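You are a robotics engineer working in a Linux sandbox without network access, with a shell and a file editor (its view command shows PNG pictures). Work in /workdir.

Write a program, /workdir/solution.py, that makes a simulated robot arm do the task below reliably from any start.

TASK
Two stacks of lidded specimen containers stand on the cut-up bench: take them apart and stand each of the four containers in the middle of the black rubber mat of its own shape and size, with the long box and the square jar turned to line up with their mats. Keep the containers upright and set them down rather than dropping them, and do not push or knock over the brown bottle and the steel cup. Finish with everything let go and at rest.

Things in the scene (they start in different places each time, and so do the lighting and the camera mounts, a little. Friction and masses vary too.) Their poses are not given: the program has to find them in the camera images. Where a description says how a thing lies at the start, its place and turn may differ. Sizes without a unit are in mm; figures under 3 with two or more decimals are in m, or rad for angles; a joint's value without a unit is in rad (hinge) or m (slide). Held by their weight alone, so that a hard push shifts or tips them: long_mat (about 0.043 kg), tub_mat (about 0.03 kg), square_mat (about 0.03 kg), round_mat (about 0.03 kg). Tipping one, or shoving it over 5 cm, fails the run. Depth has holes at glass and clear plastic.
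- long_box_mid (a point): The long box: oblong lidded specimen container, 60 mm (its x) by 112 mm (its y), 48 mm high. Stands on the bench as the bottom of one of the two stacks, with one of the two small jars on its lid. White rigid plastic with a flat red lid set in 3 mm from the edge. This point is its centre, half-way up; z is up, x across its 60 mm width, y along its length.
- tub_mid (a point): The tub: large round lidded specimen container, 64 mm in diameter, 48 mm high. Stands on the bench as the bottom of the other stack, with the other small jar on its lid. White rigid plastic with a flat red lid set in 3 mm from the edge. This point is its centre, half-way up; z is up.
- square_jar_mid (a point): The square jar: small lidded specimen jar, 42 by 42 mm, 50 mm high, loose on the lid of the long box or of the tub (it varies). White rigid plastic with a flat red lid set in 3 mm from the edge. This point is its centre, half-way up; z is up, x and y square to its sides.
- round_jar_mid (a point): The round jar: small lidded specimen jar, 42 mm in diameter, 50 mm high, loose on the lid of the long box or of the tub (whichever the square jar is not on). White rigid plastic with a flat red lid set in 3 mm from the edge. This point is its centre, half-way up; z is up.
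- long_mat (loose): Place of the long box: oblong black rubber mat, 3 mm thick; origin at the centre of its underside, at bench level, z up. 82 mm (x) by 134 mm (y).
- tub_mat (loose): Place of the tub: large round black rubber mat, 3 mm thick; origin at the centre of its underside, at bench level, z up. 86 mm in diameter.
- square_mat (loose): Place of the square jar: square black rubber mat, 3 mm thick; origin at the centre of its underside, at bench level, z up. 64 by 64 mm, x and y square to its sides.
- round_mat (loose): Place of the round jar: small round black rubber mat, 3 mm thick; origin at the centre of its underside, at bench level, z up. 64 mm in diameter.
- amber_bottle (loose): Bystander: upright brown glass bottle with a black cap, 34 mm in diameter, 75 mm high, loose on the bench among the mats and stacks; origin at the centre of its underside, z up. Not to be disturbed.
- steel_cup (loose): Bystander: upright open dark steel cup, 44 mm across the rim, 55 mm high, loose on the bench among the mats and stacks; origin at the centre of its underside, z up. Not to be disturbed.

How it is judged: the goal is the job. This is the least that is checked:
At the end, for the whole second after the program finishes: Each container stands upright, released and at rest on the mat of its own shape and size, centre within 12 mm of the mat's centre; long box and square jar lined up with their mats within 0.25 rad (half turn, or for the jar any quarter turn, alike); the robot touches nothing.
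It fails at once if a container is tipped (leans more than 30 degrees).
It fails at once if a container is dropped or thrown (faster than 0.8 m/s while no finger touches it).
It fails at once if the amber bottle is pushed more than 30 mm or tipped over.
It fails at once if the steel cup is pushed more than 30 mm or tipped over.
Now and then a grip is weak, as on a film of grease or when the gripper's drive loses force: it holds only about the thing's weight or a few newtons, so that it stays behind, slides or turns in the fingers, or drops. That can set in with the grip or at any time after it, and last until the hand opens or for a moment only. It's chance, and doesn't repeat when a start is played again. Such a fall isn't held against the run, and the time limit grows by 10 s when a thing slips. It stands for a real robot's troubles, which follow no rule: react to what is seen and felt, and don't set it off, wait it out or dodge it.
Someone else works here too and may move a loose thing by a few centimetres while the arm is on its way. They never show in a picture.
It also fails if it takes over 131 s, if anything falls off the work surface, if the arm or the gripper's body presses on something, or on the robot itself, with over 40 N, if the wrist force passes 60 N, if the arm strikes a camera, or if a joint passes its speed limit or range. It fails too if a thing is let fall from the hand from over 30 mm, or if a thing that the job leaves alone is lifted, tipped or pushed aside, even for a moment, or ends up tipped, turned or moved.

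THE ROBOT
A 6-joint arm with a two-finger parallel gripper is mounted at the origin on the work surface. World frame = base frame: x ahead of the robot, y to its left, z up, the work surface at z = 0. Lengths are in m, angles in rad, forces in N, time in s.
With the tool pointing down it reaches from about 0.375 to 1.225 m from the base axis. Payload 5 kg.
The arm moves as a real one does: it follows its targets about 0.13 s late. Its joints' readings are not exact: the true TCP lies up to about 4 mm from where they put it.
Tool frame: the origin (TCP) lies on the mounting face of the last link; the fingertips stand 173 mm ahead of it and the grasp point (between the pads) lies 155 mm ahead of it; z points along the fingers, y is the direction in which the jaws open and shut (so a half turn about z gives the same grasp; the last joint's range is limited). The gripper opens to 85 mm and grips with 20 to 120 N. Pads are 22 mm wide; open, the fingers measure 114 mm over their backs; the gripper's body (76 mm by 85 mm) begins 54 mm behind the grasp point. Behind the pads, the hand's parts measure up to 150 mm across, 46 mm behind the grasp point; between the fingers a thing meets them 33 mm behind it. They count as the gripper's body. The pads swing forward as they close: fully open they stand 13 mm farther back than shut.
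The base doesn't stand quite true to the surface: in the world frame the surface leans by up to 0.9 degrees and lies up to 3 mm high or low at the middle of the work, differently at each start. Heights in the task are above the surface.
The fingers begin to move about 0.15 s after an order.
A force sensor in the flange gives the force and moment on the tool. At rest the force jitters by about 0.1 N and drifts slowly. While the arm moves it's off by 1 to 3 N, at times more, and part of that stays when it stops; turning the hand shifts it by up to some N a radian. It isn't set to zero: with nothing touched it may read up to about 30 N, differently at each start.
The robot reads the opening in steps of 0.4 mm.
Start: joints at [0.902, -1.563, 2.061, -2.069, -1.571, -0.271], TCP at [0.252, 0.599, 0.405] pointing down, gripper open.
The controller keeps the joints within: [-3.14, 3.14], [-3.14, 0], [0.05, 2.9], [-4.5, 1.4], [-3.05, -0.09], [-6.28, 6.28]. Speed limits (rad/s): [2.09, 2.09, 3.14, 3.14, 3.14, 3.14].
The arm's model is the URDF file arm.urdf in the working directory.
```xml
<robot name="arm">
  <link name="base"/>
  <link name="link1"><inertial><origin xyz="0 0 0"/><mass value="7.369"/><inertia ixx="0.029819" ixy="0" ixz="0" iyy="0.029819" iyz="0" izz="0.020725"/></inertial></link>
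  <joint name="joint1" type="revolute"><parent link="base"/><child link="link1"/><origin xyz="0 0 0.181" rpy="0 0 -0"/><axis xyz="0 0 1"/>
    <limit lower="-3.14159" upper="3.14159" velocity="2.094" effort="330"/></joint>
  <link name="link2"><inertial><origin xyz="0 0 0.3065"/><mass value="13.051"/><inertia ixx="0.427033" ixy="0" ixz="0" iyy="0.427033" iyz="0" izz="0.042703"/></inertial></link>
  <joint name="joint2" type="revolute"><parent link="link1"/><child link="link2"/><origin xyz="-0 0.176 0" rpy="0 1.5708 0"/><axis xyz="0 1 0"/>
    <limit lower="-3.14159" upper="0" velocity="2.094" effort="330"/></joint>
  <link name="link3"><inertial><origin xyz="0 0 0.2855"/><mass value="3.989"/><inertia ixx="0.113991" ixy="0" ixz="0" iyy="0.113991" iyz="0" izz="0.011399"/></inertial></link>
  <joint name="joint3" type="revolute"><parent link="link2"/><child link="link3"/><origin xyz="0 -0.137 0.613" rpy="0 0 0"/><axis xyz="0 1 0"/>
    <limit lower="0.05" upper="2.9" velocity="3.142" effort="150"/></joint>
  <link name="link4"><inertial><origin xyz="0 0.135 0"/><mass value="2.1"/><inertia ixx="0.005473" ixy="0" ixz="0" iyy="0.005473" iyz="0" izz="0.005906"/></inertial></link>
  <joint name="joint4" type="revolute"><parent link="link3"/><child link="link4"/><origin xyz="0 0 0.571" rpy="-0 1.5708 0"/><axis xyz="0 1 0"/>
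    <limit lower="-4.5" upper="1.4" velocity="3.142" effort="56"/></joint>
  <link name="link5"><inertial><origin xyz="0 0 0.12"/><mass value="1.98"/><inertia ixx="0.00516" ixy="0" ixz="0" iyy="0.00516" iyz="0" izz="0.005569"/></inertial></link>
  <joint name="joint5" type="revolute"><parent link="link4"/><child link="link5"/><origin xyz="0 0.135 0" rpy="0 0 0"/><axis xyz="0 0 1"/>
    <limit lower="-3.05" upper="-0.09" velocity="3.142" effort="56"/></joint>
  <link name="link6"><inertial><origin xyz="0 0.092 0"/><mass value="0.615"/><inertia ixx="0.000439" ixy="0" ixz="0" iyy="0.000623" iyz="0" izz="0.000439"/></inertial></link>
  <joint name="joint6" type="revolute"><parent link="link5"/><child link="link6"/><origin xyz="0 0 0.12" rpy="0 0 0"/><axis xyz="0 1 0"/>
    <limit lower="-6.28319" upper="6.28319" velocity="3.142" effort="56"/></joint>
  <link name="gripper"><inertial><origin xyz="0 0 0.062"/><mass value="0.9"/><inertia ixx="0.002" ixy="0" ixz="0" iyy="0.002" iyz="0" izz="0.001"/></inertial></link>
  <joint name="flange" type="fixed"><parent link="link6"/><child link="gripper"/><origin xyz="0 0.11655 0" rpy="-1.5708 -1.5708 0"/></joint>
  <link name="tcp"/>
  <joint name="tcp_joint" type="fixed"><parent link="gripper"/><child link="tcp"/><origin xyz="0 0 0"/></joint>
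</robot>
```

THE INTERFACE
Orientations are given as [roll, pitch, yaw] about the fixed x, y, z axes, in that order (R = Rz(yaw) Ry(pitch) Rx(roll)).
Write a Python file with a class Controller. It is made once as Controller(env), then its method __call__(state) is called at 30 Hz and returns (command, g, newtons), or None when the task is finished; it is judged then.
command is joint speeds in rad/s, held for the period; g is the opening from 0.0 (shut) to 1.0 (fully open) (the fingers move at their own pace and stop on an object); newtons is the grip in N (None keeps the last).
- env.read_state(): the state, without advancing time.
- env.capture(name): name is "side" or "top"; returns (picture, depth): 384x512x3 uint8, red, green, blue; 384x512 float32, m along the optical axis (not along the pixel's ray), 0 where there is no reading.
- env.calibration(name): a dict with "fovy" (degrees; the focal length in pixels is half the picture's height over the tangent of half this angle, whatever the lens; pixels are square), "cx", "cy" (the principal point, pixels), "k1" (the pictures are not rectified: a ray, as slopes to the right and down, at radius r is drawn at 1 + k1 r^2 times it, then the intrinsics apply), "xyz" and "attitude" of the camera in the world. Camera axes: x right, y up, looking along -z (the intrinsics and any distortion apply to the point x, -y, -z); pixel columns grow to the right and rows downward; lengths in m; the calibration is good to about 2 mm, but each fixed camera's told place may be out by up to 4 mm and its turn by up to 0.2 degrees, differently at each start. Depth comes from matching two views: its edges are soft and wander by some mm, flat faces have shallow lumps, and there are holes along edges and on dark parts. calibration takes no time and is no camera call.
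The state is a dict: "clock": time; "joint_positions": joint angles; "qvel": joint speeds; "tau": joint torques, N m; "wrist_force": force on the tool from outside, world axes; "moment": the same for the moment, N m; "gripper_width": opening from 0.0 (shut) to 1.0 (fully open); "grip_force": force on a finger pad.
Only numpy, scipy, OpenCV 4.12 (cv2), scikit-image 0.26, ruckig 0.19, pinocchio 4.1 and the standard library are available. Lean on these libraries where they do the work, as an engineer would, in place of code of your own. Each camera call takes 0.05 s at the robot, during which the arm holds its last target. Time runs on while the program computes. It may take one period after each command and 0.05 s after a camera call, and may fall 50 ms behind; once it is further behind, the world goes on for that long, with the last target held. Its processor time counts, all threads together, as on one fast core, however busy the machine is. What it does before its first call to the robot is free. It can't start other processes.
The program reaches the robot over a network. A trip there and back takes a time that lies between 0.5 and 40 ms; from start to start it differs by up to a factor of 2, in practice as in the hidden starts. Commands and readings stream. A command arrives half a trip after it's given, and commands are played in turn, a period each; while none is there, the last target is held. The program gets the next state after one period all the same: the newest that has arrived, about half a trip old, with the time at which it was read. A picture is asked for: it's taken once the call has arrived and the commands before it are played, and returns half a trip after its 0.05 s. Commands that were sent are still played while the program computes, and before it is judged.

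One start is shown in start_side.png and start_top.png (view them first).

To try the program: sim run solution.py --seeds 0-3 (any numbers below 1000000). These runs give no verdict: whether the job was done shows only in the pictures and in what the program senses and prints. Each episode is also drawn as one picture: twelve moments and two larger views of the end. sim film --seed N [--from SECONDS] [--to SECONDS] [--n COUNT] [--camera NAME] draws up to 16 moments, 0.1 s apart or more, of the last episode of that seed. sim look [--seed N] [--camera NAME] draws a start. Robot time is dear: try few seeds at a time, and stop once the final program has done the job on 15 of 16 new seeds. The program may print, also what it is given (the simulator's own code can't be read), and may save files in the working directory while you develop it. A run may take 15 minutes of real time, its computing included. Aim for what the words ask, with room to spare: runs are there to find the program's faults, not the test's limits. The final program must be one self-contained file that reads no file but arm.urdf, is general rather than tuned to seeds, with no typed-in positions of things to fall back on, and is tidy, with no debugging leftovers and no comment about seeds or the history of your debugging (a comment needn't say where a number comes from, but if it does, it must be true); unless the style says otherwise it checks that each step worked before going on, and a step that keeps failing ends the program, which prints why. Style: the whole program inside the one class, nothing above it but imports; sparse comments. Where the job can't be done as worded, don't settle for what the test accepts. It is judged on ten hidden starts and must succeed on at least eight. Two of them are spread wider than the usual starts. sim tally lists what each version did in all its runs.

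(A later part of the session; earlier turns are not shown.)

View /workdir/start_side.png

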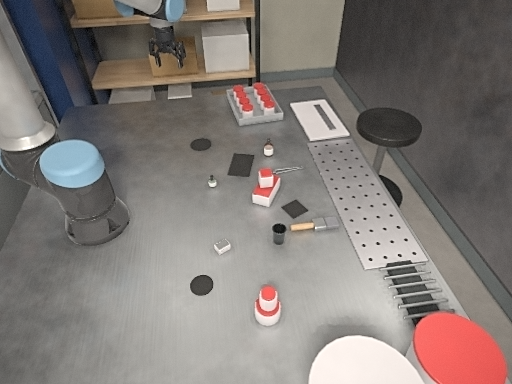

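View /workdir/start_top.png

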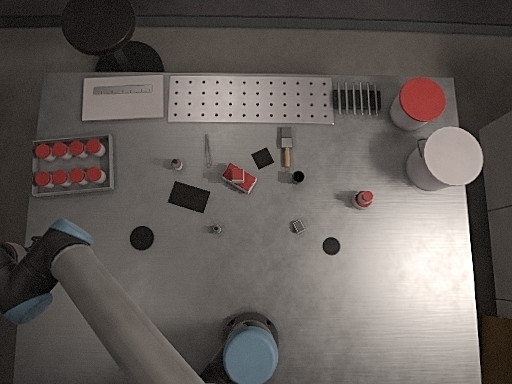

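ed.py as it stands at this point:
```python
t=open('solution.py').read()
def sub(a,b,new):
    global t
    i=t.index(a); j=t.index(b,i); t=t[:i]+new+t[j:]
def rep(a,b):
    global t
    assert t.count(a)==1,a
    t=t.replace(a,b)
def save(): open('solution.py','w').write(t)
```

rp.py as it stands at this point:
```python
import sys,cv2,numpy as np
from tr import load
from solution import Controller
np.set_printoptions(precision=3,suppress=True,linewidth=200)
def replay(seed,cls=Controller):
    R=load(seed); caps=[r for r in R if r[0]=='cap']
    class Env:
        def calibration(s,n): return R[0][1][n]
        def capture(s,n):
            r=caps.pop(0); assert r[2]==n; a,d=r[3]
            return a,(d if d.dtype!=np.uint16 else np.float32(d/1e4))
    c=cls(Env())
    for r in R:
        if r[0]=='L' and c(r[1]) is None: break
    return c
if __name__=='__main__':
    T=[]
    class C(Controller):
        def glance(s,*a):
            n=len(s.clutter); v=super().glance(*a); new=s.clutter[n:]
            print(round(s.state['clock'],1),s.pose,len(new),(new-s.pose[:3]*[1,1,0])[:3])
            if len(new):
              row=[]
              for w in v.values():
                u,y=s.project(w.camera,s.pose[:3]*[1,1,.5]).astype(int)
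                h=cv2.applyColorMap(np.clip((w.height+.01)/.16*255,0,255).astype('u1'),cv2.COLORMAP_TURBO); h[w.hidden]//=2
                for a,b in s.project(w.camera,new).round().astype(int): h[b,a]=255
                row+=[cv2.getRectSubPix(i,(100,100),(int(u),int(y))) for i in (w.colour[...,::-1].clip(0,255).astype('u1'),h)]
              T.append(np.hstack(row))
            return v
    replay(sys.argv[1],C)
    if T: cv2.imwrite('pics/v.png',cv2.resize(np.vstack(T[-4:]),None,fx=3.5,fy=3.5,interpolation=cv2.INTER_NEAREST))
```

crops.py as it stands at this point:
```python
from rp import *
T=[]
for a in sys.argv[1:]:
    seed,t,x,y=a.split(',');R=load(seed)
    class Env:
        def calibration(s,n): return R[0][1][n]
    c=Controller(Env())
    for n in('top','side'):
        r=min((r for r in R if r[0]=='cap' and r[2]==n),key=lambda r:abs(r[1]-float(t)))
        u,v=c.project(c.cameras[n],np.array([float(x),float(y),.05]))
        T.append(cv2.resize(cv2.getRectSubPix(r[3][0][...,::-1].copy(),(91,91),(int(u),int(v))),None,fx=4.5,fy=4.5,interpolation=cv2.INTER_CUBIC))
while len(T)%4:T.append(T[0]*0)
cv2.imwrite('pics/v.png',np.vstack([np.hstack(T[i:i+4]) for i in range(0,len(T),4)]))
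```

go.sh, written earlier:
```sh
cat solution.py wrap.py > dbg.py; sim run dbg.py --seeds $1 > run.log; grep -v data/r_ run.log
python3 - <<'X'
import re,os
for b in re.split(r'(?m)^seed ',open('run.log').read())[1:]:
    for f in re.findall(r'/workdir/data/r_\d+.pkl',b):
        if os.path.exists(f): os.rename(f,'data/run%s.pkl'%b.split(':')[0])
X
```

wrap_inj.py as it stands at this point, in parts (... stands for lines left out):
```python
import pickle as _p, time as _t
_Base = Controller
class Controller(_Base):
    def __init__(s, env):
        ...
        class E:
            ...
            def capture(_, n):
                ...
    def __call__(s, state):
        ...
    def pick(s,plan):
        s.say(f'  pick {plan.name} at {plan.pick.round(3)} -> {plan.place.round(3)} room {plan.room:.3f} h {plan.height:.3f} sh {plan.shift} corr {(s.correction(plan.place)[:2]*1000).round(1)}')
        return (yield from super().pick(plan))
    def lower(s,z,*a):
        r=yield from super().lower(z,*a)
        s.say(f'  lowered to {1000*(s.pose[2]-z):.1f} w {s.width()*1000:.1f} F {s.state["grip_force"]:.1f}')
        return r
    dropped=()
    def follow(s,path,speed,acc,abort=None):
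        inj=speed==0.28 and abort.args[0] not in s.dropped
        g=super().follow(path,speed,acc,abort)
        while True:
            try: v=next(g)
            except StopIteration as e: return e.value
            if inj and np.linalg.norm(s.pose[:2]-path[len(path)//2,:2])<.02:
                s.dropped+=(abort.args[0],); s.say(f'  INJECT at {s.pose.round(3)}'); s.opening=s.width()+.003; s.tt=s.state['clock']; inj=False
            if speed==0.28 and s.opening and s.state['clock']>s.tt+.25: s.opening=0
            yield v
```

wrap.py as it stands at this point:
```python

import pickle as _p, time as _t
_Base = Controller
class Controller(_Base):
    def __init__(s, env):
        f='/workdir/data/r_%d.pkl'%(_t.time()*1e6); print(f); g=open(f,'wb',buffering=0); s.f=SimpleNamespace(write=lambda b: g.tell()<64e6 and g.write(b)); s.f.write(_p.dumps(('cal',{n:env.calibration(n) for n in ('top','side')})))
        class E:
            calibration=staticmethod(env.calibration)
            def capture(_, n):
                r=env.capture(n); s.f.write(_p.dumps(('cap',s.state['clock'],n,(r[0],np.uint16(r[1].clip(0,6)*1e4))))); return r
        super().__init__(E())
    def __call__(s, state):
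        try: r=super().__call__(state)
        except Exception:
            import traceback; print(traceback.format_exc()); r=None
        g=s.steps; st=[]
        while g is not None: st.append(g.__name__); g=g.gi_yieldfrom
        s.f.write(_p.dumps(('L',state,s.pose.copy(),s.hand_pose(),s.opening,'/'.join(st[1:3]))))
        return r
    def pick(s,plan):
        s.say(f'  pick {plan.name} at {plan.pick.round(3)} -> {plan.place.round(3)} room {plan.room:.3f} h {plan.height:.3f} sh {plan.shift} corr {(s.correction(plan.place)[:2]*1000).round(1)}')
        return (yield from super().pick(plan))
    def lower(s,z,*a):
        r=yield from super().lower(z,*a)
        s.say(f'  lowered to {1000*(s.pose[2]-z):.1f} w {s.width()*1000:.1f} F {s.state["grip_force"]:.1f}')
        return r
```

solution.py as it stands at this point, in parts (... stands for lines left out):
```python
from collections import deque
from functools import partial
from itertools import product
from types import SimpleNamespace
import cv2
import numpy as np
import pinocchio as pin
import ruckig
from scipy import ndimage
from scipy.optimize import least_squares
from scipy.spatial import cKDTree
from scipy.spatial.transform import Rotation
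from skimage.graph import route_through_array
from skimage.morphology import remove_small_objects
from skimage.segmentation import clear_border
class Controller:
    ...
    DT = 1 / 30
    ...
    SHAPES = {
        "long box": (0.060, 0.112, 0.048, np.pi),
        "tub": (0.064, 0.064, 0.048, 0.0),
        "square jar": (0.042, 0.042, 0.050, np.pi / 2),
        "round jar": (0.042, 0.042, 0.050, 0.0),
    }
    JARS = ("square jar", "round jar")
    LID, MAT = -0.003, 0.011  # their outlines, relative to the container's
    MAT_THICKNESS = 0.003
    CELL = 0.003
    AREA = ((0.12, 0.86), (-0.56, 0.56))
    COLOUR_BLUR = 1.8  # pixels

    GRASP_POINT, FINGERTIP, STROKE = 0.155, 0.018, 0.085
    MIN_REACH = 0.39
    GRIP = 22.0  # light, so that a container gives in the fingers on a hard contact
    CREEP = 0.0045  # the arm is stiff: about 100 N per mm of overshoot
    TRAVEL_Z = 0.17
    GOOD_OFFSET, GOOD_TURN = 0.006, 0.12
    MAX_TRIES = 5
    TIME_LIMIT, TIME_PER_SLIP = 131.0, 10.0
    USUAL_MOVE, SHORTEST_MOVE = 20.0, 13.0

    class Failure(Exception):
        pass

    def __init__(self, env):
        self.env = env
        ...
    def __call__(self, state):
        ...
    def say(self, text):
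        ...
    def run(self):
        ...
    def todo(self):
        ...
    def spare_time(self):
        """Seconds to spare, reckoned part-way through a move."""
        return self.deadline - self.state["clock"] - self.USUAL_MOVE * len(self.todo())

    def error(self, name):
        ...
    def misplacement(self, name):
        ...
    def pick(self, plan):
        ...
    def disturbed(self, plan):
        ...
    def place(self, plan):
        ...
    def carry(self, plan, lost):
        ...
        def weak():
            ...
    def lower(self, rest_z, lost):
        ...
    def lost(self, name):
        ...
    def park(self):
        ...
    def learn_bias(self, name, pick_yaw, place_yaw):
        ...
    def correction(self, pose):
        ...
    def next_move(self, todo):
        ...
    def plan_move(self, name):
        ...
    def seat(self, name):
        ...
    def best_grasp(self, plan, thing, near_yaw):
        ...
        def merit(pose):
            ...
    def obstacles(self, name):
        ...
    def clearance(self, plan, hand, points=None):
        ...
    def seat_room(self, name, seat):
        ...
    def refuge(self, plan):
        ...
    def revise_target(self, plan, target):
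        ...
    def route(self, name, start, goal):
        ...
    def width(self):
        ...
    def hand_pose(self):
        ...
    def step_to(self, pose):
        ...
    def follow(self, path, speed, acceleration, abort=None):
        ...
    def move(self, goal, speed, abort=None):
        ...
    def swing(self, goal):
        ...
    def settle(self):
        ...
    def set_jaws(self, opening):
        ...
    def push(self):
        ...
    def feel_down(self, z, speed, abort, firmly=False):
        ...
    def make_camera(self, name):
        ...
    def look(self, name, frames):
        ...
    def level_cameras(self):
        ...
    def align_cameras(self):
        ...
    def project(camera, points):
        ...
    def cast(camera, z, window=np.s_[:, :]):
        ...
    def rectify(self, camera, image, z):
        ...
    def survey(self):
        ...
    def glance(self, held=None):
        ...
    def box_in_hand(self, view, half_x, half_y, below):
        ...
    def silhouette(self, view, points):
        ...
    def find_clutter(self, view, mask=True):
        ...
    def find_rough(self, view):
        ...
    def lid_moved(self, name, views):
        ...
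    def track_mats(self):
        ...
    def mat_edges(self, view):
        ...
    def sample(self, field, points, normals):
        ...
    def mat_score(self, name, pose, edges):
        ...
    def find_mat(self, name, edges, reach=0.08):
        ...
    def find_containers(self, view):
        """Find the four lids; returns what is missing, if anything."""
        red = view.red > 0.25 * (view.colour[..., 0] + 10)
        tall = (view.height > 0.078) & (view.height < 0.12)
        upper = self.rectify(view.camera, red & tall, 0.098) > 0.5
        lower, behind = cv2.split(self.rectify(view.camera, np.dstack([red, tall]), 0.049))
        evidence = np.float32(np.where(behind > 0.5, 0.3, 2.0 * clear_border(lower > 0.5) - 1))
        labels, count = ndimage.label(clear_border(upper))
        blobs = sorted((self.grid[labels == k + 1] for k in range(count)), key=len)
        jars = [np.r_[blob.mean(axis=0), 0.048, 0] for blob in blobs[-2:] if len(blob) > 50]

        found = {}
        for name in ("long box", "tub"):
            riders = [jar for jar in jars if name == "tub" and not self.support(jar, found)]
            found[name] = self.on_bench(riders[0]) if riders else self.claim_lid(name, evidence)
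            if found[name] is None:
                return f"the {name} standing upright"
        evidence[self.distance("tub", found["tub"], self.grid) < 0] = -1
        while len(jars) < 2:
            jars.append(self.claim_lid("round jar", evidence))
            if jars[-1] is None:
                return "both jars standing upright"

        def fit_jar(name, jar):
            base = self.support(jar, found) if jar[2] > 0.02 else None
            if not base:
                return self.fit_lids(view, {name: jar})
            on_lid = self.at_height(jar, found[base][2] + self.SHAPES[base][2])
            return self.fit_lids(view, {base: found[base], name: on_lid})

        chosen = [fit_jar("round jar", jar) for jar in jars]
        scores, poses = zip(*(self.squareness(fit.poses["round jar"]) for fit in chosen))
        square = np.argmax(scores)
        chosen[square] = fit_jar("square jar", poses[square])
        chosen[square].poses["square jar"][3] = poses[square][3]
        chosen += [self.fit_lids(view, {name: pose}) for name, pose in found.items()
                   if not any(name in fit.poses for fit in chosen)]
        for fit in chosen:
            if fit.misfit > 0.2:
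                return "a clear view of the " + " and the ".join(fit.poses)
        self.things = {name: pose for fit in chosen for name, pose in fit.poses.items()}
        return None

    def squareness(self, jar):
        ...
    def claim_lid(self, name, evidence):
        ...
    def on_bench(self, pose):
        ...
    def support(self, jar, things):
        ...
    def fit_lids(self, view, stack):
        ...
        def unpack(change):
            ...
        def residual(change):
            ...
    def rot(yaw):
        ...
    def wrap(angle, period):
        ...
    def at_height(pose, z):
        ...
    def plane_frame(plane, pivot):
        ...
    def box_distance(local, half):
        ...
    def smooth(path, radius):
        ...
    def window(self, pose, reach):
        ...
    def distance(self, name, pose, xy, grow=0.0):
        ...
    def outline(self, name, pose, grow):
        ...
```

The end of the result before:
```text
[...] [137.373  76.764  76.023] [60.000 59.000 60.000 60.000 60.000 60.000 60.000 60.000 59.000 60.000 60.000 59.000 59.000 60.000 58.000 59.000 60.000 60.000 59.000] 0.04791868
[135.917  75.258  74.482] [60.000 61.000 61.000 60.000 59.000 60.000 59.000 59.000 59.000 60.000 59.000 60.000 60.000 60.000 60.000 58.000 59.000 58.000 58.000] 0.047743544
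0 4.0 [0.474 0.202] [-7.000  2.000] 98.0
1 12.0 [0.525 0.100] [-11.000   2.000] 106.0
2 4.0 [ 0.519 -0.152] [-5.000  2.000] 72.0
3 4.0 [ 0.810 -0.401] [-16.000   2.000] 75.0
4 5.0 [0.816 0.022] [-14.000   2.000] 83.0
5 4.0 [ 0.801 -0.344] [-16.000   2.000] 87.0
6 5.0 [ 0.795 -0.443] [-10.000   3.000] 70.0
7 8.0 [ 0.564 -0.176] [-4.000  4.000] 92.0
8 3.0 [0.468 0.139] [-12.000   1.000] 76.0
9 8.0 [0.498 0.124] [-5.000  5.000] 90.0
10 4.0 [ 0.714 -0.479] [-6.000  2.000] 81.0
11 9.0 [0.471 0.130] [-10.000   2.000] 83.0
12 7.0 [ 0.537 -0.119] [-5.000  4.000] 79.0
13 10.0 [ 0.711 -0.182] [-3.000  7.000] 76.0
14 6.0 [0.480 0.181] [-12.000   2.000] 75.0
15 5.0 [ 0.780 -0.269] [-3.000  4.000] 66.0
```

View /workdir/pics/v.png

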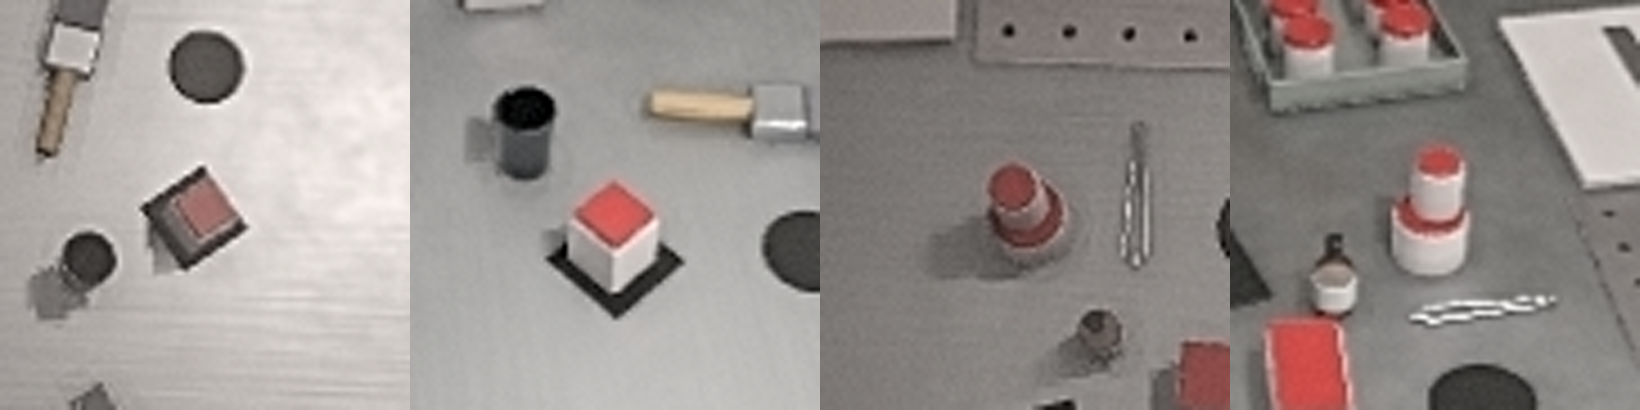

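```bash
cd /workdir; export OMP_NUM_THREADS=1; cp solution.py old.py; python3 - <<'E'
from ed import *
rep("red = view.red > 0.25 * (view.colour[..., 0] + 10)","red = view.red > np.maximum(0.45 * cv2.dilate(view.red, np.ones((11, 11))), 13)")
save()
t=open('wrap_inj.py').read().replace('speed==0.28','acc==0.8').replace('abort.args[0]','s.cur').replace("    def pick(s,plan):\n","    def pick(s,plan):\n        s.cur=plan.name\n")
t=t.replace("            if acc==0.8 and s.opening and s.state['clock']>s.tt+.25: s.opening=0\n","").replace("        try: r=super().__call__","        if s.tt and state['clock']>s.tt+.25: s.opening=0; s.tt=0\n        try: r=super().__call__").replace("dropped=()","dropped=();tt=0")
open('wrap_inj.py','w').write(t)
E
cat > t6.py <<'E'
from rp import *
import old
for seed in sys.argv[1:]:
  out=[]
  for K in (old.Controller,Controller):
    R=load(seed); caps=[r for r in R if r[0]=='cap']; G={}
    for r in caps: G.setdefault(r[1],[]).append(r)
    q=[r for g in G.values() if len(g)>=4 for r in g]
    class Env:
        def calibration(s,n): return R[0][1][n]
        def capture(s,n):
            a,d=q.pop(0)[3]
            return a,(d if d.dtype!=np.uint16 else np.float32(d/1e4))
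    c=K(Env());c.level_cameras();c.align_cameras();o=[];mis=[0];f0=c.fit_lids
    def f(v,st):
        r=f0(v,st); mis.append(r.misfit); return r
    c.fit_lids=f
    while q:
        c.views={n:c.look(n,2) for n in c.cameras}; o.append(c.find_containers(c.views['top']) or dict(c.things))
    out.append(o)
  print(seed,'%.3f'%max(mis),[round(float(max(np.linalg.norm((a[n]-b[n])[:3]) for n in a))*1e3,1) if type(a)==type(b)==dict else (type(a)==dict,type(b)==dict) for a,b in zip(*out)])
E
python3 t6.py $(seq 0 15); cp wrap_inj.py wrap.py; bash go.sh 11-12 | grep -v lowered; cp wrap0.py wrap.py; bash go.sh 15 | grep -v -e lowered -e pick
```

```text
0 0.054 [0.2, 0.0, 0.0, 0.0, 0.0]
1 0.049 [0.1, 0.0, 0.0, 0.0, 0.0]
2 0.060 [1.2, 0.2, 0.0, 0.0, 0.0]
3 0.052 [0.9, 0.1, 0.0, 0.0, 0.0]
4 0.050 [0.0, 0.0, 0.0, 0.0, 0.0, 0.0]
5 0.054 [0.1, 0.0, 0.0, 0.0, 0.1, 0.0, 0.0]
6 0.053 [0.5, 0.1, 0.0, 0.0, 0.0]
7 0.053 [0.1, 0.1, 0.0, 0.0, 0.0]
8 0.054 [0.0, 0.1, 0.0, 0.0, 0.0, 0.0, 0.0]
9 0.054 [0.1, 0.2, 0.1, 0.1, 0.0]
10 0.058 [0.0, 0.1, 0.1, 0.1, 0.0, 0.0, (False, False), (False, False), (False, False)]
11 0.042 [0.2]
12 0.052 [0.1]
13 0.059 [0.0, 0.0, 0.0, 0.0, 0.0]
14 0.060 [0.1, 0.0, 0.1, 0.0, 0.0]
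15 0.061 [0.2, (False, True), (False, True), (False, True)]
seed 11: ran (12.92 s, 1.15 s of it while the program computed)
  peaks (forces smoothed over 0.04 s; joint_speed as a share of its limit): {'wrist_N': 3.83, 'joint_speed': 0.71}
  printed:
    [  0.0 s]   pick square jar at [ 0.491 -0.059  0.078 -0.314] -> [ 0.336 -0.345  0.033  0.083] room 0.120 h 0.030 sh 0.0 corr [-0. -0.]
    [  6.9 s]   INJECT at [ 0.421 -0.195  0.107 -0.137]
    [  7.6 s] the square jar slipped out of the fingers
    [ 11.6 s] giving up: cannot find both jars standing upright
seed 12: ran (12.44 s, 1.15 s of it while the program computed)
  peaks (forces smoothed over 0.04 s; joint_speed as a share of its limit): {'wrist_N': 3.84, 'joint_speed': 0.6}
  printed:
    [  0.0 s]   pick round jar at [0.53  0.234 0.078 0.   ] -> [ 0.682 -0.086  0.033 -0.   ] room 0.054 h 0.030 sh 0.0 corr [-0. -0.]
    [  7.1 s]   INJECT at [ 0.722  0.16   0.131 -0.   ]
    [  7.7 s] the round jar slipped out of the fingers
    [ 11.1 s] giving up: cannot find both jars standing upright
seed 11 drawn, picture: /workdir/pics/film_41_11.png
seed 12 drawn, picture: /workdir/pics/film_41_12.png
2 run
seed 15: ran (81.74 s, 2.96 s of it while the program computed)
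  peaks (forces smoothed over 0.04 s; joint_speed as a share of its limit): {'wrist_N': 21.59, 'joint_speed': 0.7}
  printed:
    [ 22.9 s] round jar is 3.6 mm and 0.00 rad off its mat
    [ 42.6 s] square jar is 1.3 mm and 0.00 rad off its mat
    [ 61.3 s] long box is 0.8 mm and 0.00 rad off its mat
    [ 79.8 s] tub is 0.8 mm and 0.00 rad off its mat
    [ 79.8 s] done: all four containers stand on their mats
seed 15 drawn, picture: /workdir/pics/film_42_15.png
1 run
```

```bash
cd /workdir; python3 crops.py 11,12,.41,-.22 12,11,.72,.14
```

View /workdir/pics/v.png

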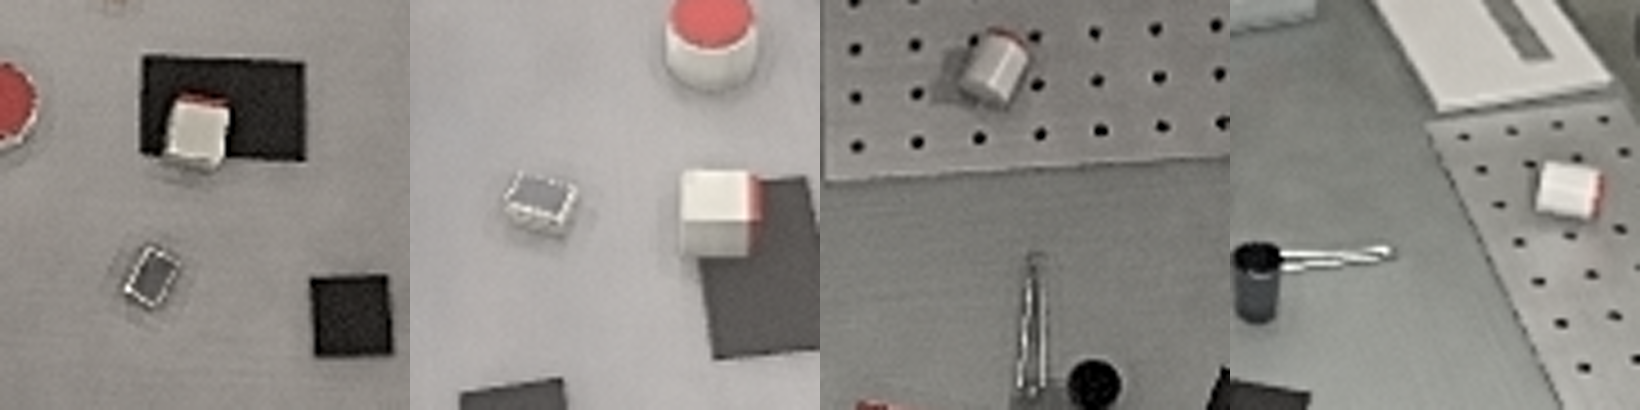

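```bash
cd /workdir; python3 - <<'E'
from ed import *
rep("USUAL_MOVE, SHORTEST_MOVE = 20.0, 13.0","USUAL_MOVE, SHORTEST_MOVE = 20.0, 17.0  # seconds")
rep('''        """Seconds to spare, reckoned part-way through a move."""\n''','')
rep("# the arm is stiff: about 100 N per mm of overshoot","# m/s; the arm is stiff and stops late, so contact must be made slowly")
save()
E
sed -n 1,335p solution.py; sim run solution.py --seeds 1000-1003
```

```text
from collections import deque
from functools import partial
from itertools import product
from types import SimpleNamespace

import cv2
import numpy as np
import pinocchio as pin
import ruckig
from scipy import ndimage
from scipy.optimize import least_squares
from scipy.spatial import cKDTree
from scipy.spatial.transform import Rotation
from skimage.graph import route_through_array
from skimage.morphology import remove_small_objects
from skimage.segmentation import clear_border


class Controller:
    """Look, move one container, look again, until all four are seen on their mats.

    Poses are [x, y, z, yaw] in a frame levelled to the bench. A thing's z is its underside;
    the hand's pose is its grasp point, with the jaws closing along the pose's x axis.
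    """

    DT = 1 / 30
    # width, length, height, turn after which the shape repeats (0: round)
    SHAPES = {
        "long box": (0.060, 0.112, 0.048, np.pi),
        "tub": (0.064, 0.064, 0.048, 0.0),
        "square jar": (0.042, 0.042, 0.050, np.pi / 2),
        "round jar": (0.042, 0.042, 0.050, 0.0),
    }
    JARS = ("square jar", "round jar")
    LID, MAT = -0.003, 0.011  # their outlines, relative to the container's
    MAT_THICKNESS = 0.003
    CELL = 0.003
    AREA = ((0.12, 0.86), (-0.56, 0.56))
    COLOUR_BLUR = 1.8  # pixels

    GRASP_POINT, FINGERTIP, STROKE = 0.155, 0.018, 0.085
    MIN_REACH = 0.39
    GRIP = 22.0  # light, so that a container gives in the fingers on a hard contact
    CREEP = 0.0045  # m/s; the arm is stiff and stops late, so contact must be made slowly
    TRAVEL_Z = 0.17
    GOOD_OFFSET, GOOD_TURN = 0.006, 0.12
    MAX_TRIES = 5
    TIME_LIMIT, TIME_PER_SLIP = 131.0, 10.0
    USUAL_MOVE, SHORTEST_MOVE = 20.0, 17.0  # seconds

    class Failure(Exception):
        pass

    def __init__(self, env):
        self.env = env
        self.model = pin.buildModelFromUrdf("arm.urdf")
        self.data = self.model.createData()
        self.tcp = self.model.getFrameId("tcp")
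        axes = [np.arange(low, high, self.CELL) for low, high in self.AREA]
        self.grid = np.stack(np.meshgrid(*axes, indexing="ij"), -1)
        self.cameras = {name: self.make_camera(name) for name in ("top", "side")}
        self.views, self.mats, self.things = {}, {}, {}
        self.clutter, self.rough = np.zeros((0, 3)), np.zeros((0, 2))
        self.placings = []
        self.alarm = None
        self.deadline = self.TIME_LIMIT
        self.lift_forces = deque(maxlen=20)
        self.opening = self.STROKE
        self.steps = self.run()

    def __call__(self, state):
        self.state = state
        self.lift_forces.append(state["wrist_force"][2])
        try:
            return next(self.steps), min(self.opening / self.STROKE, 1.0), self.GRIP
        except StopIteration:
            self.say("done: all four containers stand on their mats")
        except self.Failure as reason:
            self.say(f"giving up: {reason}")
        return None

    def say(self, text):
        print(f"[{self.state['clock']:5.1f} s] {text}")

    # ---- the job ----

    def run(self):
        self.level_cameras()
        self.q = np.array(self.state["joint_positions"])
        self.pose = self.hand_pose()
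        self.home = self.pose.copy()
        self.align_cameras()
        tries = dict.fromkeys(self.SHAPES, 0)
        placed = None
        while True:
            yield from self.survey()
            if placed:
                self.learn_bias(*placed)
            todo = self.todo()
            if not todo:
                return
            plan = self.next_move(todo)
            tries[plan.name] += 1
            if tries[plan.name] > self.MAX_TRIES:
                raise self.Failure(f"the {plan.name} is not on its mat after {self.MAX_TRIES} tries")
            if self.state["clock"] > self.deadline - self.SHORTEST_MOVE:
                raise self.Failure("no time left to move the " + " and the ".join(todo))
            placed = None
            if (yield from self.pick(plan)) and (yield from self.place(plan)):
                placed = plan.name, plan.pick[3], self.pose[3]
            yield from self.park()

    def todo(self):
        return [name for name in self.SHAPES if self.misplacement(name) > 1]

    def spare_time(self):
        return self.deadline - self.state["clock"] - self.USUAL_MOVE * len(self.todo())

    def error(self, name):
        delta = self.things[name] - self.mats[name]
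        return delta[:2], self.wrap(delta[3], self.SHAPES[name][3])

    def misplacement(self, name):
        """The container's error as a multiple of what is good enough."""
        if self.things[name][2] > self.MAT_THICKNESS:
            return np.inf
        offset, turn = self.error(name)
        return max(np.linalg.norm(offset) / self.GOOD_OFFSET, abs(turn) / self.GOOD_TURN)

    def pick(self, plan):
        name = plan.name
        grasp = plan.pick + self.correction(plan.pick)
        hover = self.at_height(grasp, max(grasp[2] + 0.08, 0.115))
        self.opening = plan.opening
        yield from self.swing(hover)
        yield from self.settle()
        if self.disturbed(plan):
            self.say(f"something moved at the {name}; looking again")
            return False
        if not (yield from self.move(grasp, 0.10, lambda: self.push() > 10.0)):
            self.say(f"touched something while reaching for the {name}")
            return False
        yield from self.set_jaws(0.0)
        if abs(self.width() - self.SHAPES[name][0]) > 0.006:
            self.say(f"bad grip on the {name}: jaws at {self.width() * 1000:.0f} mm")
            yield from self.set_jaws(plan.opening)
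            return False
        return True

    def disturbed(self, plan):
        """Whether anything has moved since the survey. An alarm already checked on is not raised again."""
        views = self.glance()
        if self.alarm is not None and np.linalg.norm(self.alarm - plan.pick[:3]) < 0.003:
            return False
        if self.lid_moved(plan.name, views) or self.clearance(plan, plan.pick) < min(plan.room, 0.01) - 0.004:
            self.alarm = plan.pick[:3]
            return True
        return False

    def place(self, plan):
        lost = partial(self.lost, plan.name)
        target = yield from self.carry(plan, lost)
        yield from self.lower(target[2], lost)
        if lost():
            self.say(f"the {plan.name} slipped out of the fingers")
            self.deadline += self.TIME_PER_SLIP
            return False
        yield from self.set_jaws(plan.opening)
        return target is not plan.pick

    def carry(self, plan, lost):
        """Bring the container above a place to set it down, and return the hand's pose for that."""
        def weak():
            return self.state["grip_force"] < 0.6 * self.GRIP or lost()

        target = plan.place
        for _ in range(2 * self.MAX_TRIES):
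            route = self.route(plan.name, self.pose, target + self.correction(target))
            yield from self.move(route[0], 0.15, lost)
            if lost():
                return target
            refuge = self.refuge(plan) if weak() and self.spare_time() > 0 else None
            if refuge is not None:
                self.say(f"the grip on the {plan.name} is weak; setting it down to grip again")
                return refuge
            speed = 0.16 if self.spare_time() > 0 else 0.28
            arrived = yield from self.follow(route, speed, 0.8, lost if weak() else weak)
            yield from self.settle()
            if arrived and not lost():
                revised = self.revise_target(plan, target)
                if revised is None:
                    return target
                target = revised
        raise self.Failure(f"no steady place to set the {plan.name} down")

    def lower(self, rest_z, lost):
        """Go down by feel, through the whole range by which the container may have slid in the fingers."""
        for above, speed in ((0.045, 0.12), (0.033, 0.025)):
            yield from self.move(self.at_height(self.pose, rest_z + above), speed, lost)
        speed = self.CREEP if self.spare_time() > 0 else 2.5 * self.CREEP
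        touched = ((yield from self.feel_down(rest_z + 0.005, speed, lost))
                   or (yield from self.feel_down(rest_z - 0.007, self.CREEP, lost)))
        if touched and self.pose[2] > rest_z + 0.005:
            # An early touch may be just one edge of a container that hangs askew.
            yield from self.settle()
            yield from self.feel_down(rest_z - 0.004, 0.7 * self.CREEP, lost, firmly=True)

    def lost(self, name):
        return self.width() < self.SHAPES[name][0] - 0.009

    def park(self):
        if self.pose[2] < 0.14:
            yield from self.move(self.at_height(self.pose, 0.14), 0.25)
        yield from self.swing(self.home)
        yield from self.settle()

    def learn_bias(self, name, pick_yaw, place_yaw):
        """The jaws centre a thing along one axis only, so a placing shows part of the hand-eye bias."""
        offset, turn = self.error(name)
        self.say(f"{name} is {np.linalg.norm(offset) * 1000:.1f} mm and {abs(turn):.2f} rad off its mat")
        if np.linalg.norm(offset) < 0.012:
            effect = np.eye(2) - np.outer(self.rot(place_yaw)[:, 1], self.rot(pick_yaw)[:, 1])
            mat = self.mats[name]
            self.placings.append((mat[:2], effect, offset - effect @ self.correction(mat)[:2]))

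    def correction(self, pose):
        normal, moment = 0.15 * np.eye(2), np.zeros(2)
        for where, effect, seen in self.placings:
            weight = 0.15 + np.exp(-np.linalg.norm(where - pose[:2]) / 0.1)
            normal += weight * effect.T @ effect
            moment += weight * effect.T @ seen
        return np.r_[-np.linalg.solve(normal, moment), 0.0, 0.0]

    # ---- planning ----

    def next_move(self, todo):
        """Jars come off the stacks first; tight spots and small corrections wait until last."""
        covered = {self.support(pose, self.things) for pose in self.things.values() if pose[2] > 0.02}
        plans = [self.plan_move(name) for name in todo if name not in covered]
        plans = [plan for plan in plans if plan.room > -0.006]
        if not plans:
            raise self.Failure("no room for the hand to move the " + " or the ".join(todo))
        return max(plans, key=lambda plan: (self.misplacement(plan.name) > 2, plan.room > 0,
                                            self.things[plan.name][2] > 0.02, plan.room))

    def plan_move(self, name):
        """Prefer a deep, central, wide-open grasp, and give that up only to gain room."""
        width, length, height, _ = self.SHAPES[name]
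        shifts = (0.0, -0.01, 0.01, -0.02, 0.02) if length > width else (0.0,)
        plans = []
        for shift, depth, gap in product(shifts, (0.020, 0.010), (0.012, 0.008)):
            plan = SimpleNamespace(name=name, shift=shift, height=height - depth,
                                   opening=min(width + 2 * gap, self.STROKE))
            plan.pick = self.best_grasp(plan, self.things[name], self.home[3])
            plan.place = self.best_grasp(plan, self.seat(name), plan.pick[3])
            rooms = self.clearance(plan, plan.pick), self.clearance(plan, plan.place)
            plan.room = min(*rooms, self.seat_room(name, self.seat(name)))
            plan.merit = np.minimum(rooms, 0.008).sum() - 0.3 * abs(shift) + 0.3 * depth + 0.6 * gap
            plans.append(plan)
            if plans[0].room > 0.008:
                break
        return max(plans, key=lambda plan: plan.merit)

    def seat(self, name):
        return self.at_height(self.mats[name], self.MAT_THICKNESS)

    def best_grasp(self, plan, thing, near_yaw):
        step = self.SHAPES[plan.name][3] or np.pi / 18
        xy = thing[:2] + self.rot(near_yaw + self.wrap(thing[3] - near_yaw, np.pi))[:, 1] * plan.shift
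        turns = self.wrap(thing[3] + np.arange(0, np.pi - 1e-6, step) - near_yaw, np.pi)
        points = self.obstacles(plan.name)

        def merit(pose):
            hides_lid = abs(np.sin(pose[3]))
            room = min(self.clearance(plan, pose, points), 0.04)
            return room - 0.003 * hides_lid - 0.001 * abs(pose[3] - near_yaw)

        return max((np.r_[xy, thing[2] + plan.height, near_yaw + turn] for turn in turns), key=merit)

    def obstacles(self, name):
        """Points on the tops of everything but the named container."""
        points = [self.clutter]
        for other, pose in self.things.items():
            if other != name:
                rim, _ = self.outline(other, pose, -0.004)
                points.append(np.c_[rim, np.full(len(rim), pose[2] + self.SHAPES[other][2])])
        return np.vstack(points)

    def clearance(self, plan, hand, points=None):
        """Horizontal gap between the open hand, which widens upwards, and the nearest obstacle."""
        points = self.obstacles(plan.name) if points is None else points
        rise = points[:, 2] + 0.008 - hand[2]
        fingers = plan.opening / 2 + 0.015
        half = np.c_[np.interp(rise, [0.005, 0.046], [fingers, min(fingers + 0.024, 0.075)]),
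                     np.interp(rise, [0.01, 0.045, 0.054], [0.012, 0.02, 0.043])]
        gap = self.box_distance((points[:, :2] - hand[:2]) @ self.rot(hand[3]), half)
        return gap[rise > -self.FINGERTIP].min(initial=1.0) - 0.004

    def seat_room(self, name, seat):
        return self.distance(name, seat, self.obstacles(name)[:, :2]).min() - 0.004

    def refuge(self, plan):
        """The hand pose that sets the container down right here, or None if the ground is not clear."""
        if np.linalg.norm((plan.pick + self.correction(plan.pick) - self.pose)[:2]) < 0.003:
            return plan.pick
        hand = self.at_height(self.pose, plan.height)
        room = min(self.clearance(plan, hand), self.seat_room(plan.name, hand),
                   self.distance(plan.name, hand, self.rough).min(initial=1.0))
        return hand if room > 0.008 + abs(plan.shift) else None

    def revise_target(self, plan, target):
        """Look once more before setting down; returns a new hand pose, or None if this one stands."""
        name = plan.name
        views = self.glance(plan)
        moved = False
        for view in views.values():
            edges = self.mat_edges(view)
            pose, score = self.find_mat(name, edges)
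            if score > max(0.5, self.mat_score(name, self.mats[name], edges) + 0.2) \
                    and np.linalg.norm(pose[:2] - self.mats[name][:2]) > 0.008:
                self.say(f"the {name}'s mat has moved")
                self.mats[name], moved = pose, True
                break
        room = min(self.clearance(plan, target), self.seat_room(name, self.seat(name)))
        if not moved and room > min(plan.room, 0.01) - 0.004:
            return None
        revised = self.best_grasp(plan, self.seat(name), plan.place[3])
        if min(self.clearance(plan, revised), self.seat_room(name, self.seat(name))) < -0.004:
            if target is plan.pick:
                return None
            self.say(f"the {name}'s mat is blocked; taking it back")
            return plan.pick
        return None if np.allclose(revised, target) else revised

    def route(self, name, start, goal):
seed 1000: ran (80.81 s, 2.98 s of it while the program computed)
  peaks (forces smoothed over 0.04 s; joint_speed as a share of its limit): {'wrist_N': 23.79, 'joint_speed': 0.71}; upsets: ['long_mat was moved 30 mm at 3.0 s']
  printed:
    [ 20.2 s] round jar is 1.3 mm and 0.00 rad off its mat
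    [ 39.4 s] square jar is 3.1 mm and 0.01 rad off its mat
    [ 58.4 s] tub is 2.2 mm and 0.00 rad off its mat
    [ 78.9 s] long box is 1.8 mm and 0.01 rad off its mat
    [ 78.9 s] done: all four containers stand on their mats
seed 1001: ran (83.21 s, 2.88 s of it while the program computed)
  peaks (forces smoothed over 0.04 s; joint_speed as a share of its limit): {'wrist_N': 19.16, 'joint_speed': 0.74}; upsets: ['long_mat was moved 31 mm at 26.1 s']
  printed:
    [ 20.8 s] round jar is 2.1 mm and 0.00 rad off its mat
    [ 40.0 s] square jar is 0.4 mm and 0.01 rad off its mat
    [ 59.7 s] tub is 2.6 mm and 0.00 rad off its mat
    [ 81.3 s] long box is 3.7 mm and 0.00 rad off its mat
    [ 81.3 s] done: all four containers stand on their mats
seed 1002: ran (83.26 s, 2.92 s of it while the program computed)
  peaks (forces smoothed over 0.04 s; joint_speed as a share of its limit): {'wrist_N': 19.29, 'joint_speed': 0.76}
  printed:
    [ 20.3 s] round jar is 0.9 mm and 0.00 rad off its mat
    [ 40.3 s] square jar is 3.3 mm and 0.01 rad off its mat
    [ 62.3 s] long box is 2.0 mm and 0.00 rad off its mat
    [ 81.3 s] tub is 0.9 mm and 0.00 rad off its mat
    [ 81.3 s] done: all four containers stand on their mats
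seed 1003: ran (84.78 s, 2.98 s of it while the program computed)
  peaks (forces smoothed over 0.04 s; joint_speed as a share of its limit): {'wrist_N': 13.68, 'joint_speed': 0.69}; upsets: ['long_mat was moved 34 mm at 4.2 s']
  printed:
    [ 21.0 s] round jar is 1.2 mm and 0.00 rad off its mat
    [ 40.4 s] square jar is 3.3 mm and 0.00 rad off its mat
    [ 61.3 s] tub is 2.5 mm and 0.00 rad off its mat
    [ 82.8 s] long box is 0.9 mm and 0.00 rad off its mat
    [ 82.8 s] done: all four containers stand on their mats
seed 1000 drawn, picture: /workdir/pics/film_46_1000.png
seed 1001 drawn, picture: /workdir/pics/film_46_1001.png
seed 1002 drawn, picture: /workdir/pics/film_46_1002.png
seed 1003 drawn, picture: /workdir/pics/film_46_1003.png
4 run
```

```bash
cd /workdir; sim run solution.py --seeds 1004-1007 | grep -v drawn
```

```text
seed 1004: ran (106.52 s, 3.42 s of it while the program computed)
  peaks (forces smoothed over 0.04 s; joint_speed as a share of its limit): {'wrist_N': 15.37, 'joint_speed': 0.66}; upsets: ['long_mat was moved 32 mm at 2.5 s']
  printed:
    [ 22.2 s] square jar is 6.2 mm and 0.01 rad off its mat
    [ 43.6 s] round jar is 4.0 mm and 0.00 rad off its mat
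    [ 63.1 s] tub is 3.2 mm and 0.00 rad off its mat
    [ 87.6 s] long box is 4.7 mm and 0.01 rad off its mat
    [104.6 s] square jar is 2.1 mm and 0.01 rad off its mat
    [104.6 s] done: all four containers stand on their mats
seed 1005: ran (84.95 s, 2.89 s of it while the program computed)
  peaks (forces smoothed over 0.04 s; joint_speed as a share of its limit): {'wrist_N': 17.54, 'joint_speed': 0.71}
  printed:
    [ 21.2 s] square jar is 4.4 mm and 0.02 rad off its mat
    [ 38.4 s] round jar is 2.5 mm and 0.00 rad off its mat
    [ 60.8 s] long box is 3.0 mm and 0.01 rad off its mat
    [ 83.0 s] tub is 3.1 mm and 0.00 rad off its mat
    [ 83.0 s] done: all four containers stand on their mats
seed 1006: ran (86.98 s, 2.92 s of it while the program computed)
  peaks (forces smoothed over 0.04 s; joint_speed as a share of its limit): {'wrist_N': 19.42, 'joint_speed': 0.68}; upsets: ['long_mat was moved 27 mm at 3.1 s']
  printed:
    [ 23.2 s] square jar is 5.3 mm and 0.03 rad off its mat
    [ 43.0 s] round jar is 5.3 mm and 0.00 rad off its mat
    [ 62.0 s] long box is 0.3 mm and 0.00 rad off its mat
    [ 85.0 s] tub is 1.9 mm and 0.00 rad off its mat
    [ 85.0 s] done: all four containers stand on their mats
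seed 1007: ran (85.14 s, 3.01 s of it while the program computed)
  peaks (forces smoothed over 0.04 s; joint_speed as a share of its limit): {'wrist_N': 19.48, 'joint_speed': 0.69}; upsets: ['long_mat was moved 19 mm at 2.5 s']
  printed:
    [ 23.5 s] square jar is 1.7 mm and 0.01 rad off its mat
    [ 44.1 s] round jar is 5.1 mm and 0.00 rad off its mat
    [ 64.5 s] tub is 1.6 mm and 0.00 rad off its mat
    [ 83.2 s] long box is 2.5 mm and 0.01 rad off its mat
    [ 83.2 s] done: all four containers stand on their mats
4 run
```

```bash
cd /workdir; sim run solution.py --seeds 2000-2003 | grep -v drawn
```

```text
seed 2000: ran (81.73 s, 2.84 s of it while the program computed)
  peaks (forces smoothed over 0.04 s; joint_speed as a share of its limit): {'wrist_N': 16.71, 'joint_speed': 0.69}; upsets: ['long_mat was moved 18 mm at 3.1 s']
  printed:
    [ 18.6 s] round jar is 0.9 mm and 0.00 rad off its mat
    [ 38.2 s] square jar is 3.1 mm and 0.01 rad off its mat
    [ 60.5 s] tub is 2.4 mm and 0.00 rad off its mat
    [ 79.8 s] long box is 0.4 mm and 0.00 rad off its mat
    [ 79.8 s] done: all four containers stand on their mats
seed 2001: ran (101.93 s, 3.76 s of it while the program computed)
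  peaks (forces smoothed over 0.04 s; joint_speed as a share of its limit): {'wrist_N': 13.99, 'joint_speed': 0.69}
  printed:
    [ 23.5 s] square jar is 1.8 mm and 0.03 rad off its mat
    [ 42.0 s] round jar is 1.5 mm and 0.00 rad off its mat
    [ 46.5 s] the long box slipped out of the fingers
    [ 53.0 s] the tub slipped out of the fingers
    [ 79.8 s] long box is 1.8 mm and 0.00 rad off its mat
    [100.0 s] tub is 1.3 mm and 0.00 rad off its mat
    [100.0 s] done: all four containers stand on their mats
seed 2002: ran (86.96 s, 2.87 s of it while the program computed)
  peaks (forces smoothed over 0.04 s; joint_speed as a share of its limit): {'wrist_N': 20.58, 'joint_speed': 0.72}
  printed:
    [ 22.6 s] square jar is 0.7 mm and 0.02 rad off its mat
    [ 44.2 s] round jar is 2.1 mm and 0.00 rad off its mat
    [ 67.0 s] long box is 1.6 mm and 0.01 rad off its mat
    [ 85.0 s] tub is 1.8 mm and 0.00 rad off its mat
    [ 85.0 s] done: all four containers stand on their mats
seed 2003: ran (90.82 s, 3.31 s of it while the program computed)
  peaks (forces smoothed over 0.04 s; joint_speed as a share of its limit): {'wrist_N': 12.74, 'joint_speed': 0.67}
  printed:
    [  5.6 s] the square jar slipped out of the fingers
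    [ 29.4 s] square jar is 5.6 mm and 0.01 rad off its mat
    [ 50.4 s] round jar is 2.5 mm and 0.00 rad off its mat
    [ 68.8 s] tub is 1.2 mm and 0.00 rad off its mat
    [ 88.9 s] long box is 2.1 mm and 0.00 rad off its mat
    [ 88.9 s] done: all four containers stand on their mats
4 run
```

```bash
cd /workdir; sim run solution.py --seeds 2004-2007 | grep -v drawn; sim tally; python3 - <<'E'
import cv2,glob,numpy as np
T=[]
for s in [*range(1000,1008),*range(2000,2008)]:
    im=cv2.imread(sorted(glob.glob(f'pics/film_*_{s}.png'))[-1])[810:1010,110:500]
    im=cv2.resize(im,None,fx=1.25,fy=1.25,interpolation=cv2.INTER_CUBIC);cv2.putText(im,str(s),(5,240),0,.6,(0,255,255),2);T.append(im)
cv2.imwrite('pics/ends.png',np.vstack([np.hstack(T[i:i+4]) for i in range(0,16,4)]))
E
```

View /workdir/pics/ends.png

```text
seed 2004: ran (82.97 s, 2.95 s of it while the program computed)
  peaks (forces smoothed over 0.04 s; joint_speed as a share of its limit): {'wrist_N': 16.8, 'joint_speed': 0.72}; upsets: ['long_mat was moved 35 mm at 6.9 s']
  printed:
    [ 23.3 s] square jar is 1.0 mm and 0.01 rad off its mat
    [ 42.6 s] round jar is 0.4 mm and 0.00 rad off its mat
    [ 61.8 s] tub is 0.8 mm and 0.00 rad off its mat
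    [ 81.0 s] long box is 1.6 mm and 0.00 rad off its mat
    [ 81.0 s] done: all four containers stand on their mats
seed 2005: ran (90.96 s, 2.98 s of it while the program computed)
  peaks (forces smoothed over 0.04 s; joint_speed as a share of its limit): {'wrist_N': 15.1, 'joint_speed': 0.7}; upsets: ['long_mat was moved 27 mm at 9.8 s']
  printed:
    [ 22.9 s] round jar is 5.5 mm and 0.00 rad off its mat
    [ 43.6 s] square jar is 4.2 mm and 0.03 rad off its mat
    [ 66.1 s] tub is 3.4 mm and 0.00 rad off its mat
    [ 89.0 s] long box is 3.4 mm and 0.01 rad off its mat
    [ 89.0 s] done: all four containers stand on their mats
seed 2006: ran (89.17 s, 3.52 s of it while the program computed)
  peaks (forces smoothed over 0.04 s; joint_speed as a share of its limit): {'wrist_N': 10.22, 'joint_speed': 0.74}; upsets: ['long_mat was moved 24 mm at 28.3 s']
  printed:
    [ 20.0 s] round jar is 5.3 mm and 0.00 rad off its mat
    [ 42.1 s] square jar is 2.9 mm and 0.00 rad off its mat
    [ 60.3 s] tub is 1.1 mm and 0.00 rad off its mat
    [ 62.9 s] something moved at the long box; looking again
    [ 87.2 s] long box is 0.8 mm and 0.00 rad off its mat
    [ 87.2 s] done: all four containers stand on their mats
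seed 2007: ran (81.9 s, 3.06 s of it while the program computed)
  peaks (forces smoothed over 0.04 s; joint_speed as a share of its limit): {'wrist_N': 14.97, 'joint_speed': 0.69}; upsets: ['long_mat was moved 34 mm at 3.0 s']
  printed:
    [ 19.3 s] round jar is 1.2 mm and 0.00 rad off its mat
    [ 39.2 s] square jar is 1.4 mm and 0.02 rad off its mat
    [ 58.6 s] long box is 2.0 mm and 0.00 rad off its mat
    [ 80.0 s] tub is 3.8 mm and 0.00 rad off its mat
    [ 80.0 s] done: all four containers stand on their mats
4 run
versions 1-1: 2 runs
version 2, probe.py: 14 runs, on seeds 2-15; peak wrist force 0 N, highest fall 0 mm, largest shift of a thing to be left alone 0 mm
version 3, dbg.py: 2 runs, on seeds 0-1; peak wrist force 66 N, highest fall 0 mm, largest shift of a thing to be left alone 0 mm
version 4, dbg.py: 1 runs, on seeds 0; peak wrist force 63 N, highest fall 0 mm, largest shift of a thing to be left alone 0 mm
version 5, dbg.py: 4 runs, on seeds 0-3; peak wrist force 45 N, highest fall 0 mm, largest shift of a thing to be left alone 0 mm
version 6, dbg.py: 4 runs, on seeds 2-5; peak wrist force 17 N, highest fall 0 mm, largest shift of a thing to be left alone 0 mm
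version 7, dbg.py: 4 runs, on seeds 6-9; peak wrist force 29 N, highest fall 0 mm, largest shift of a thing to be left alone 0 mm
version 8, dbg.py: 3 runs, on seeds 10-12; peak wrist force 17 N, highest fall 70 mm, largest shift of a thing to be left alone 2 mm
version 9, dbg.py: 2 runs, on seeds 11-12; peak wrist force 4 N, highest fall 0 mm, largest shift of a thing to be left alone 0 mm
version 10, dbg.py: 3 runs, on seeds 13-15; peak wrist force 20 N, highest fall 0 mm, largest shift of a thing to be left alone 0 mm
version 11, dbg.py: 2 runs, on seeds 11-12; peak wrist force 4 N, highest fall 79 mm, largest shift of a thing to be left alone 16 mm
version 12, dbg.py: 1 runs, on seeds 15; peak wrist force 22 N, highest fall 0 mm, largest shift of a thing to be left alone 0 mm
version 13, solution.py as it stands: 16 runs, on seeds 1000-1007,2000-2007; peak wrist force 24 N, highest fall 0 mm, largest shift of a thing to be left alone 0 mm
```

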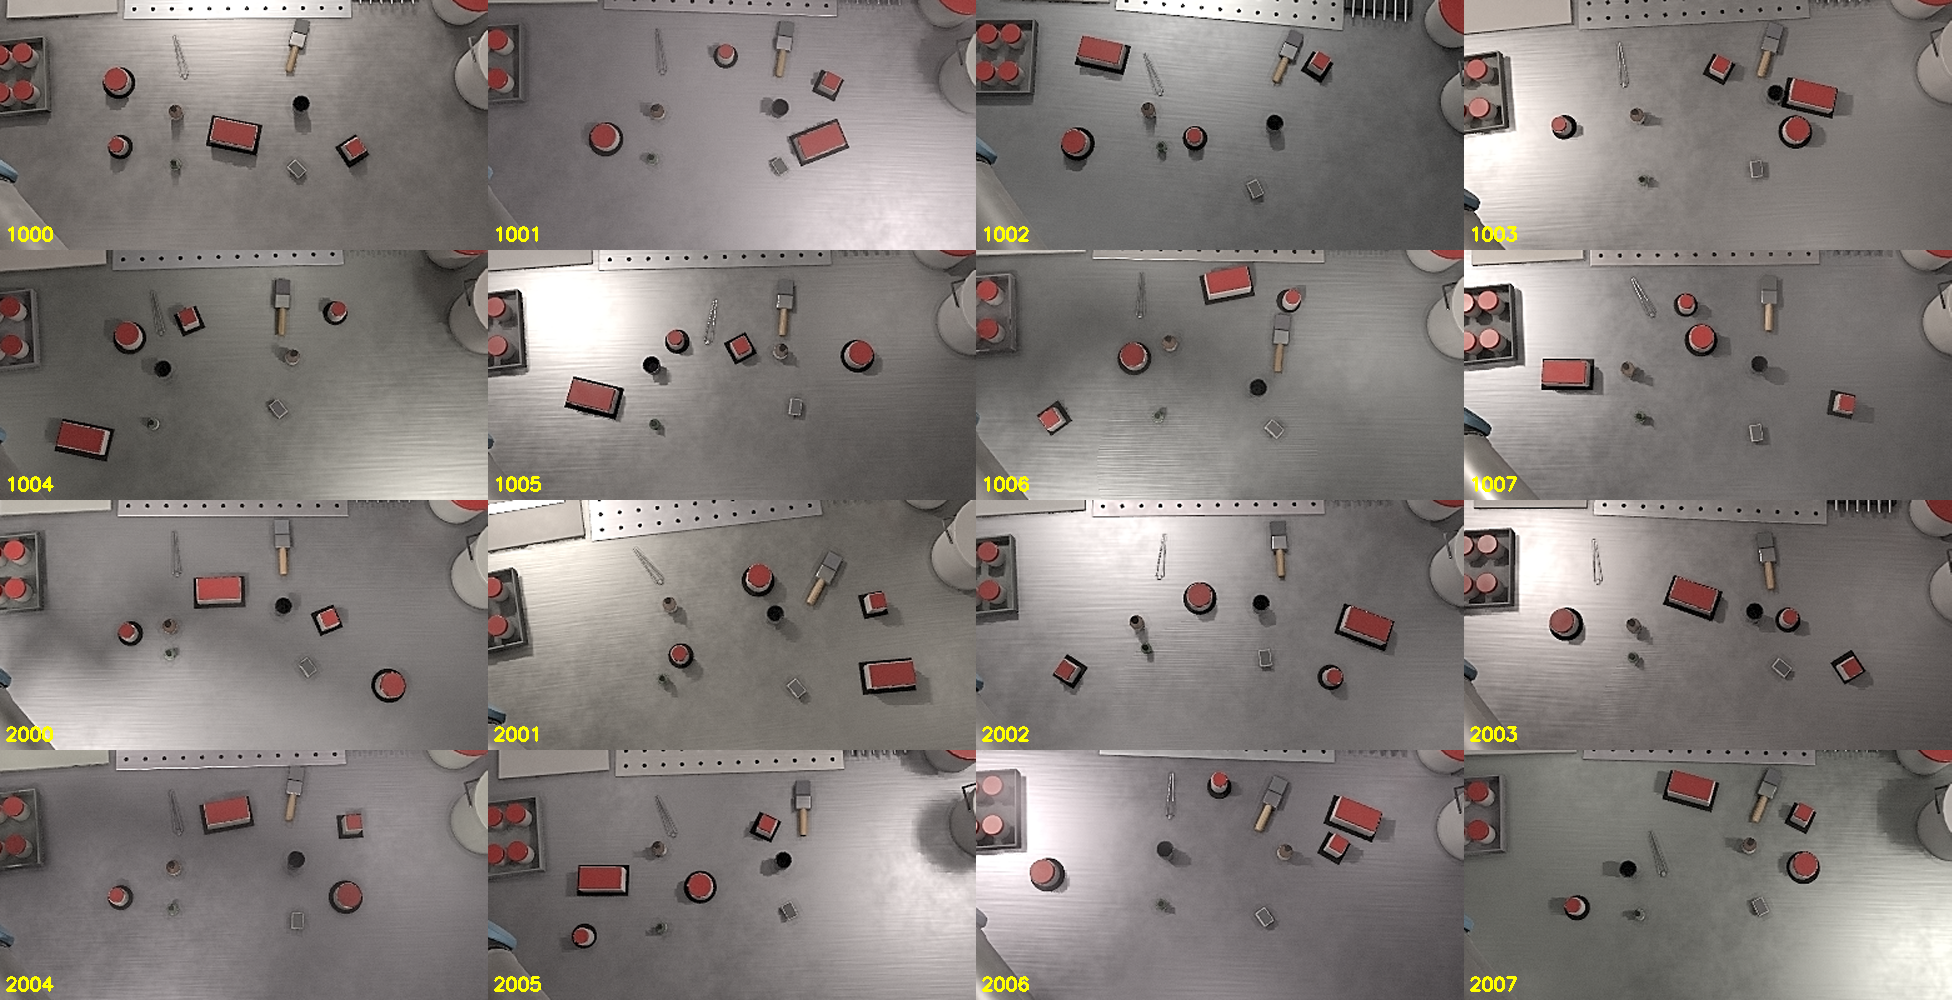

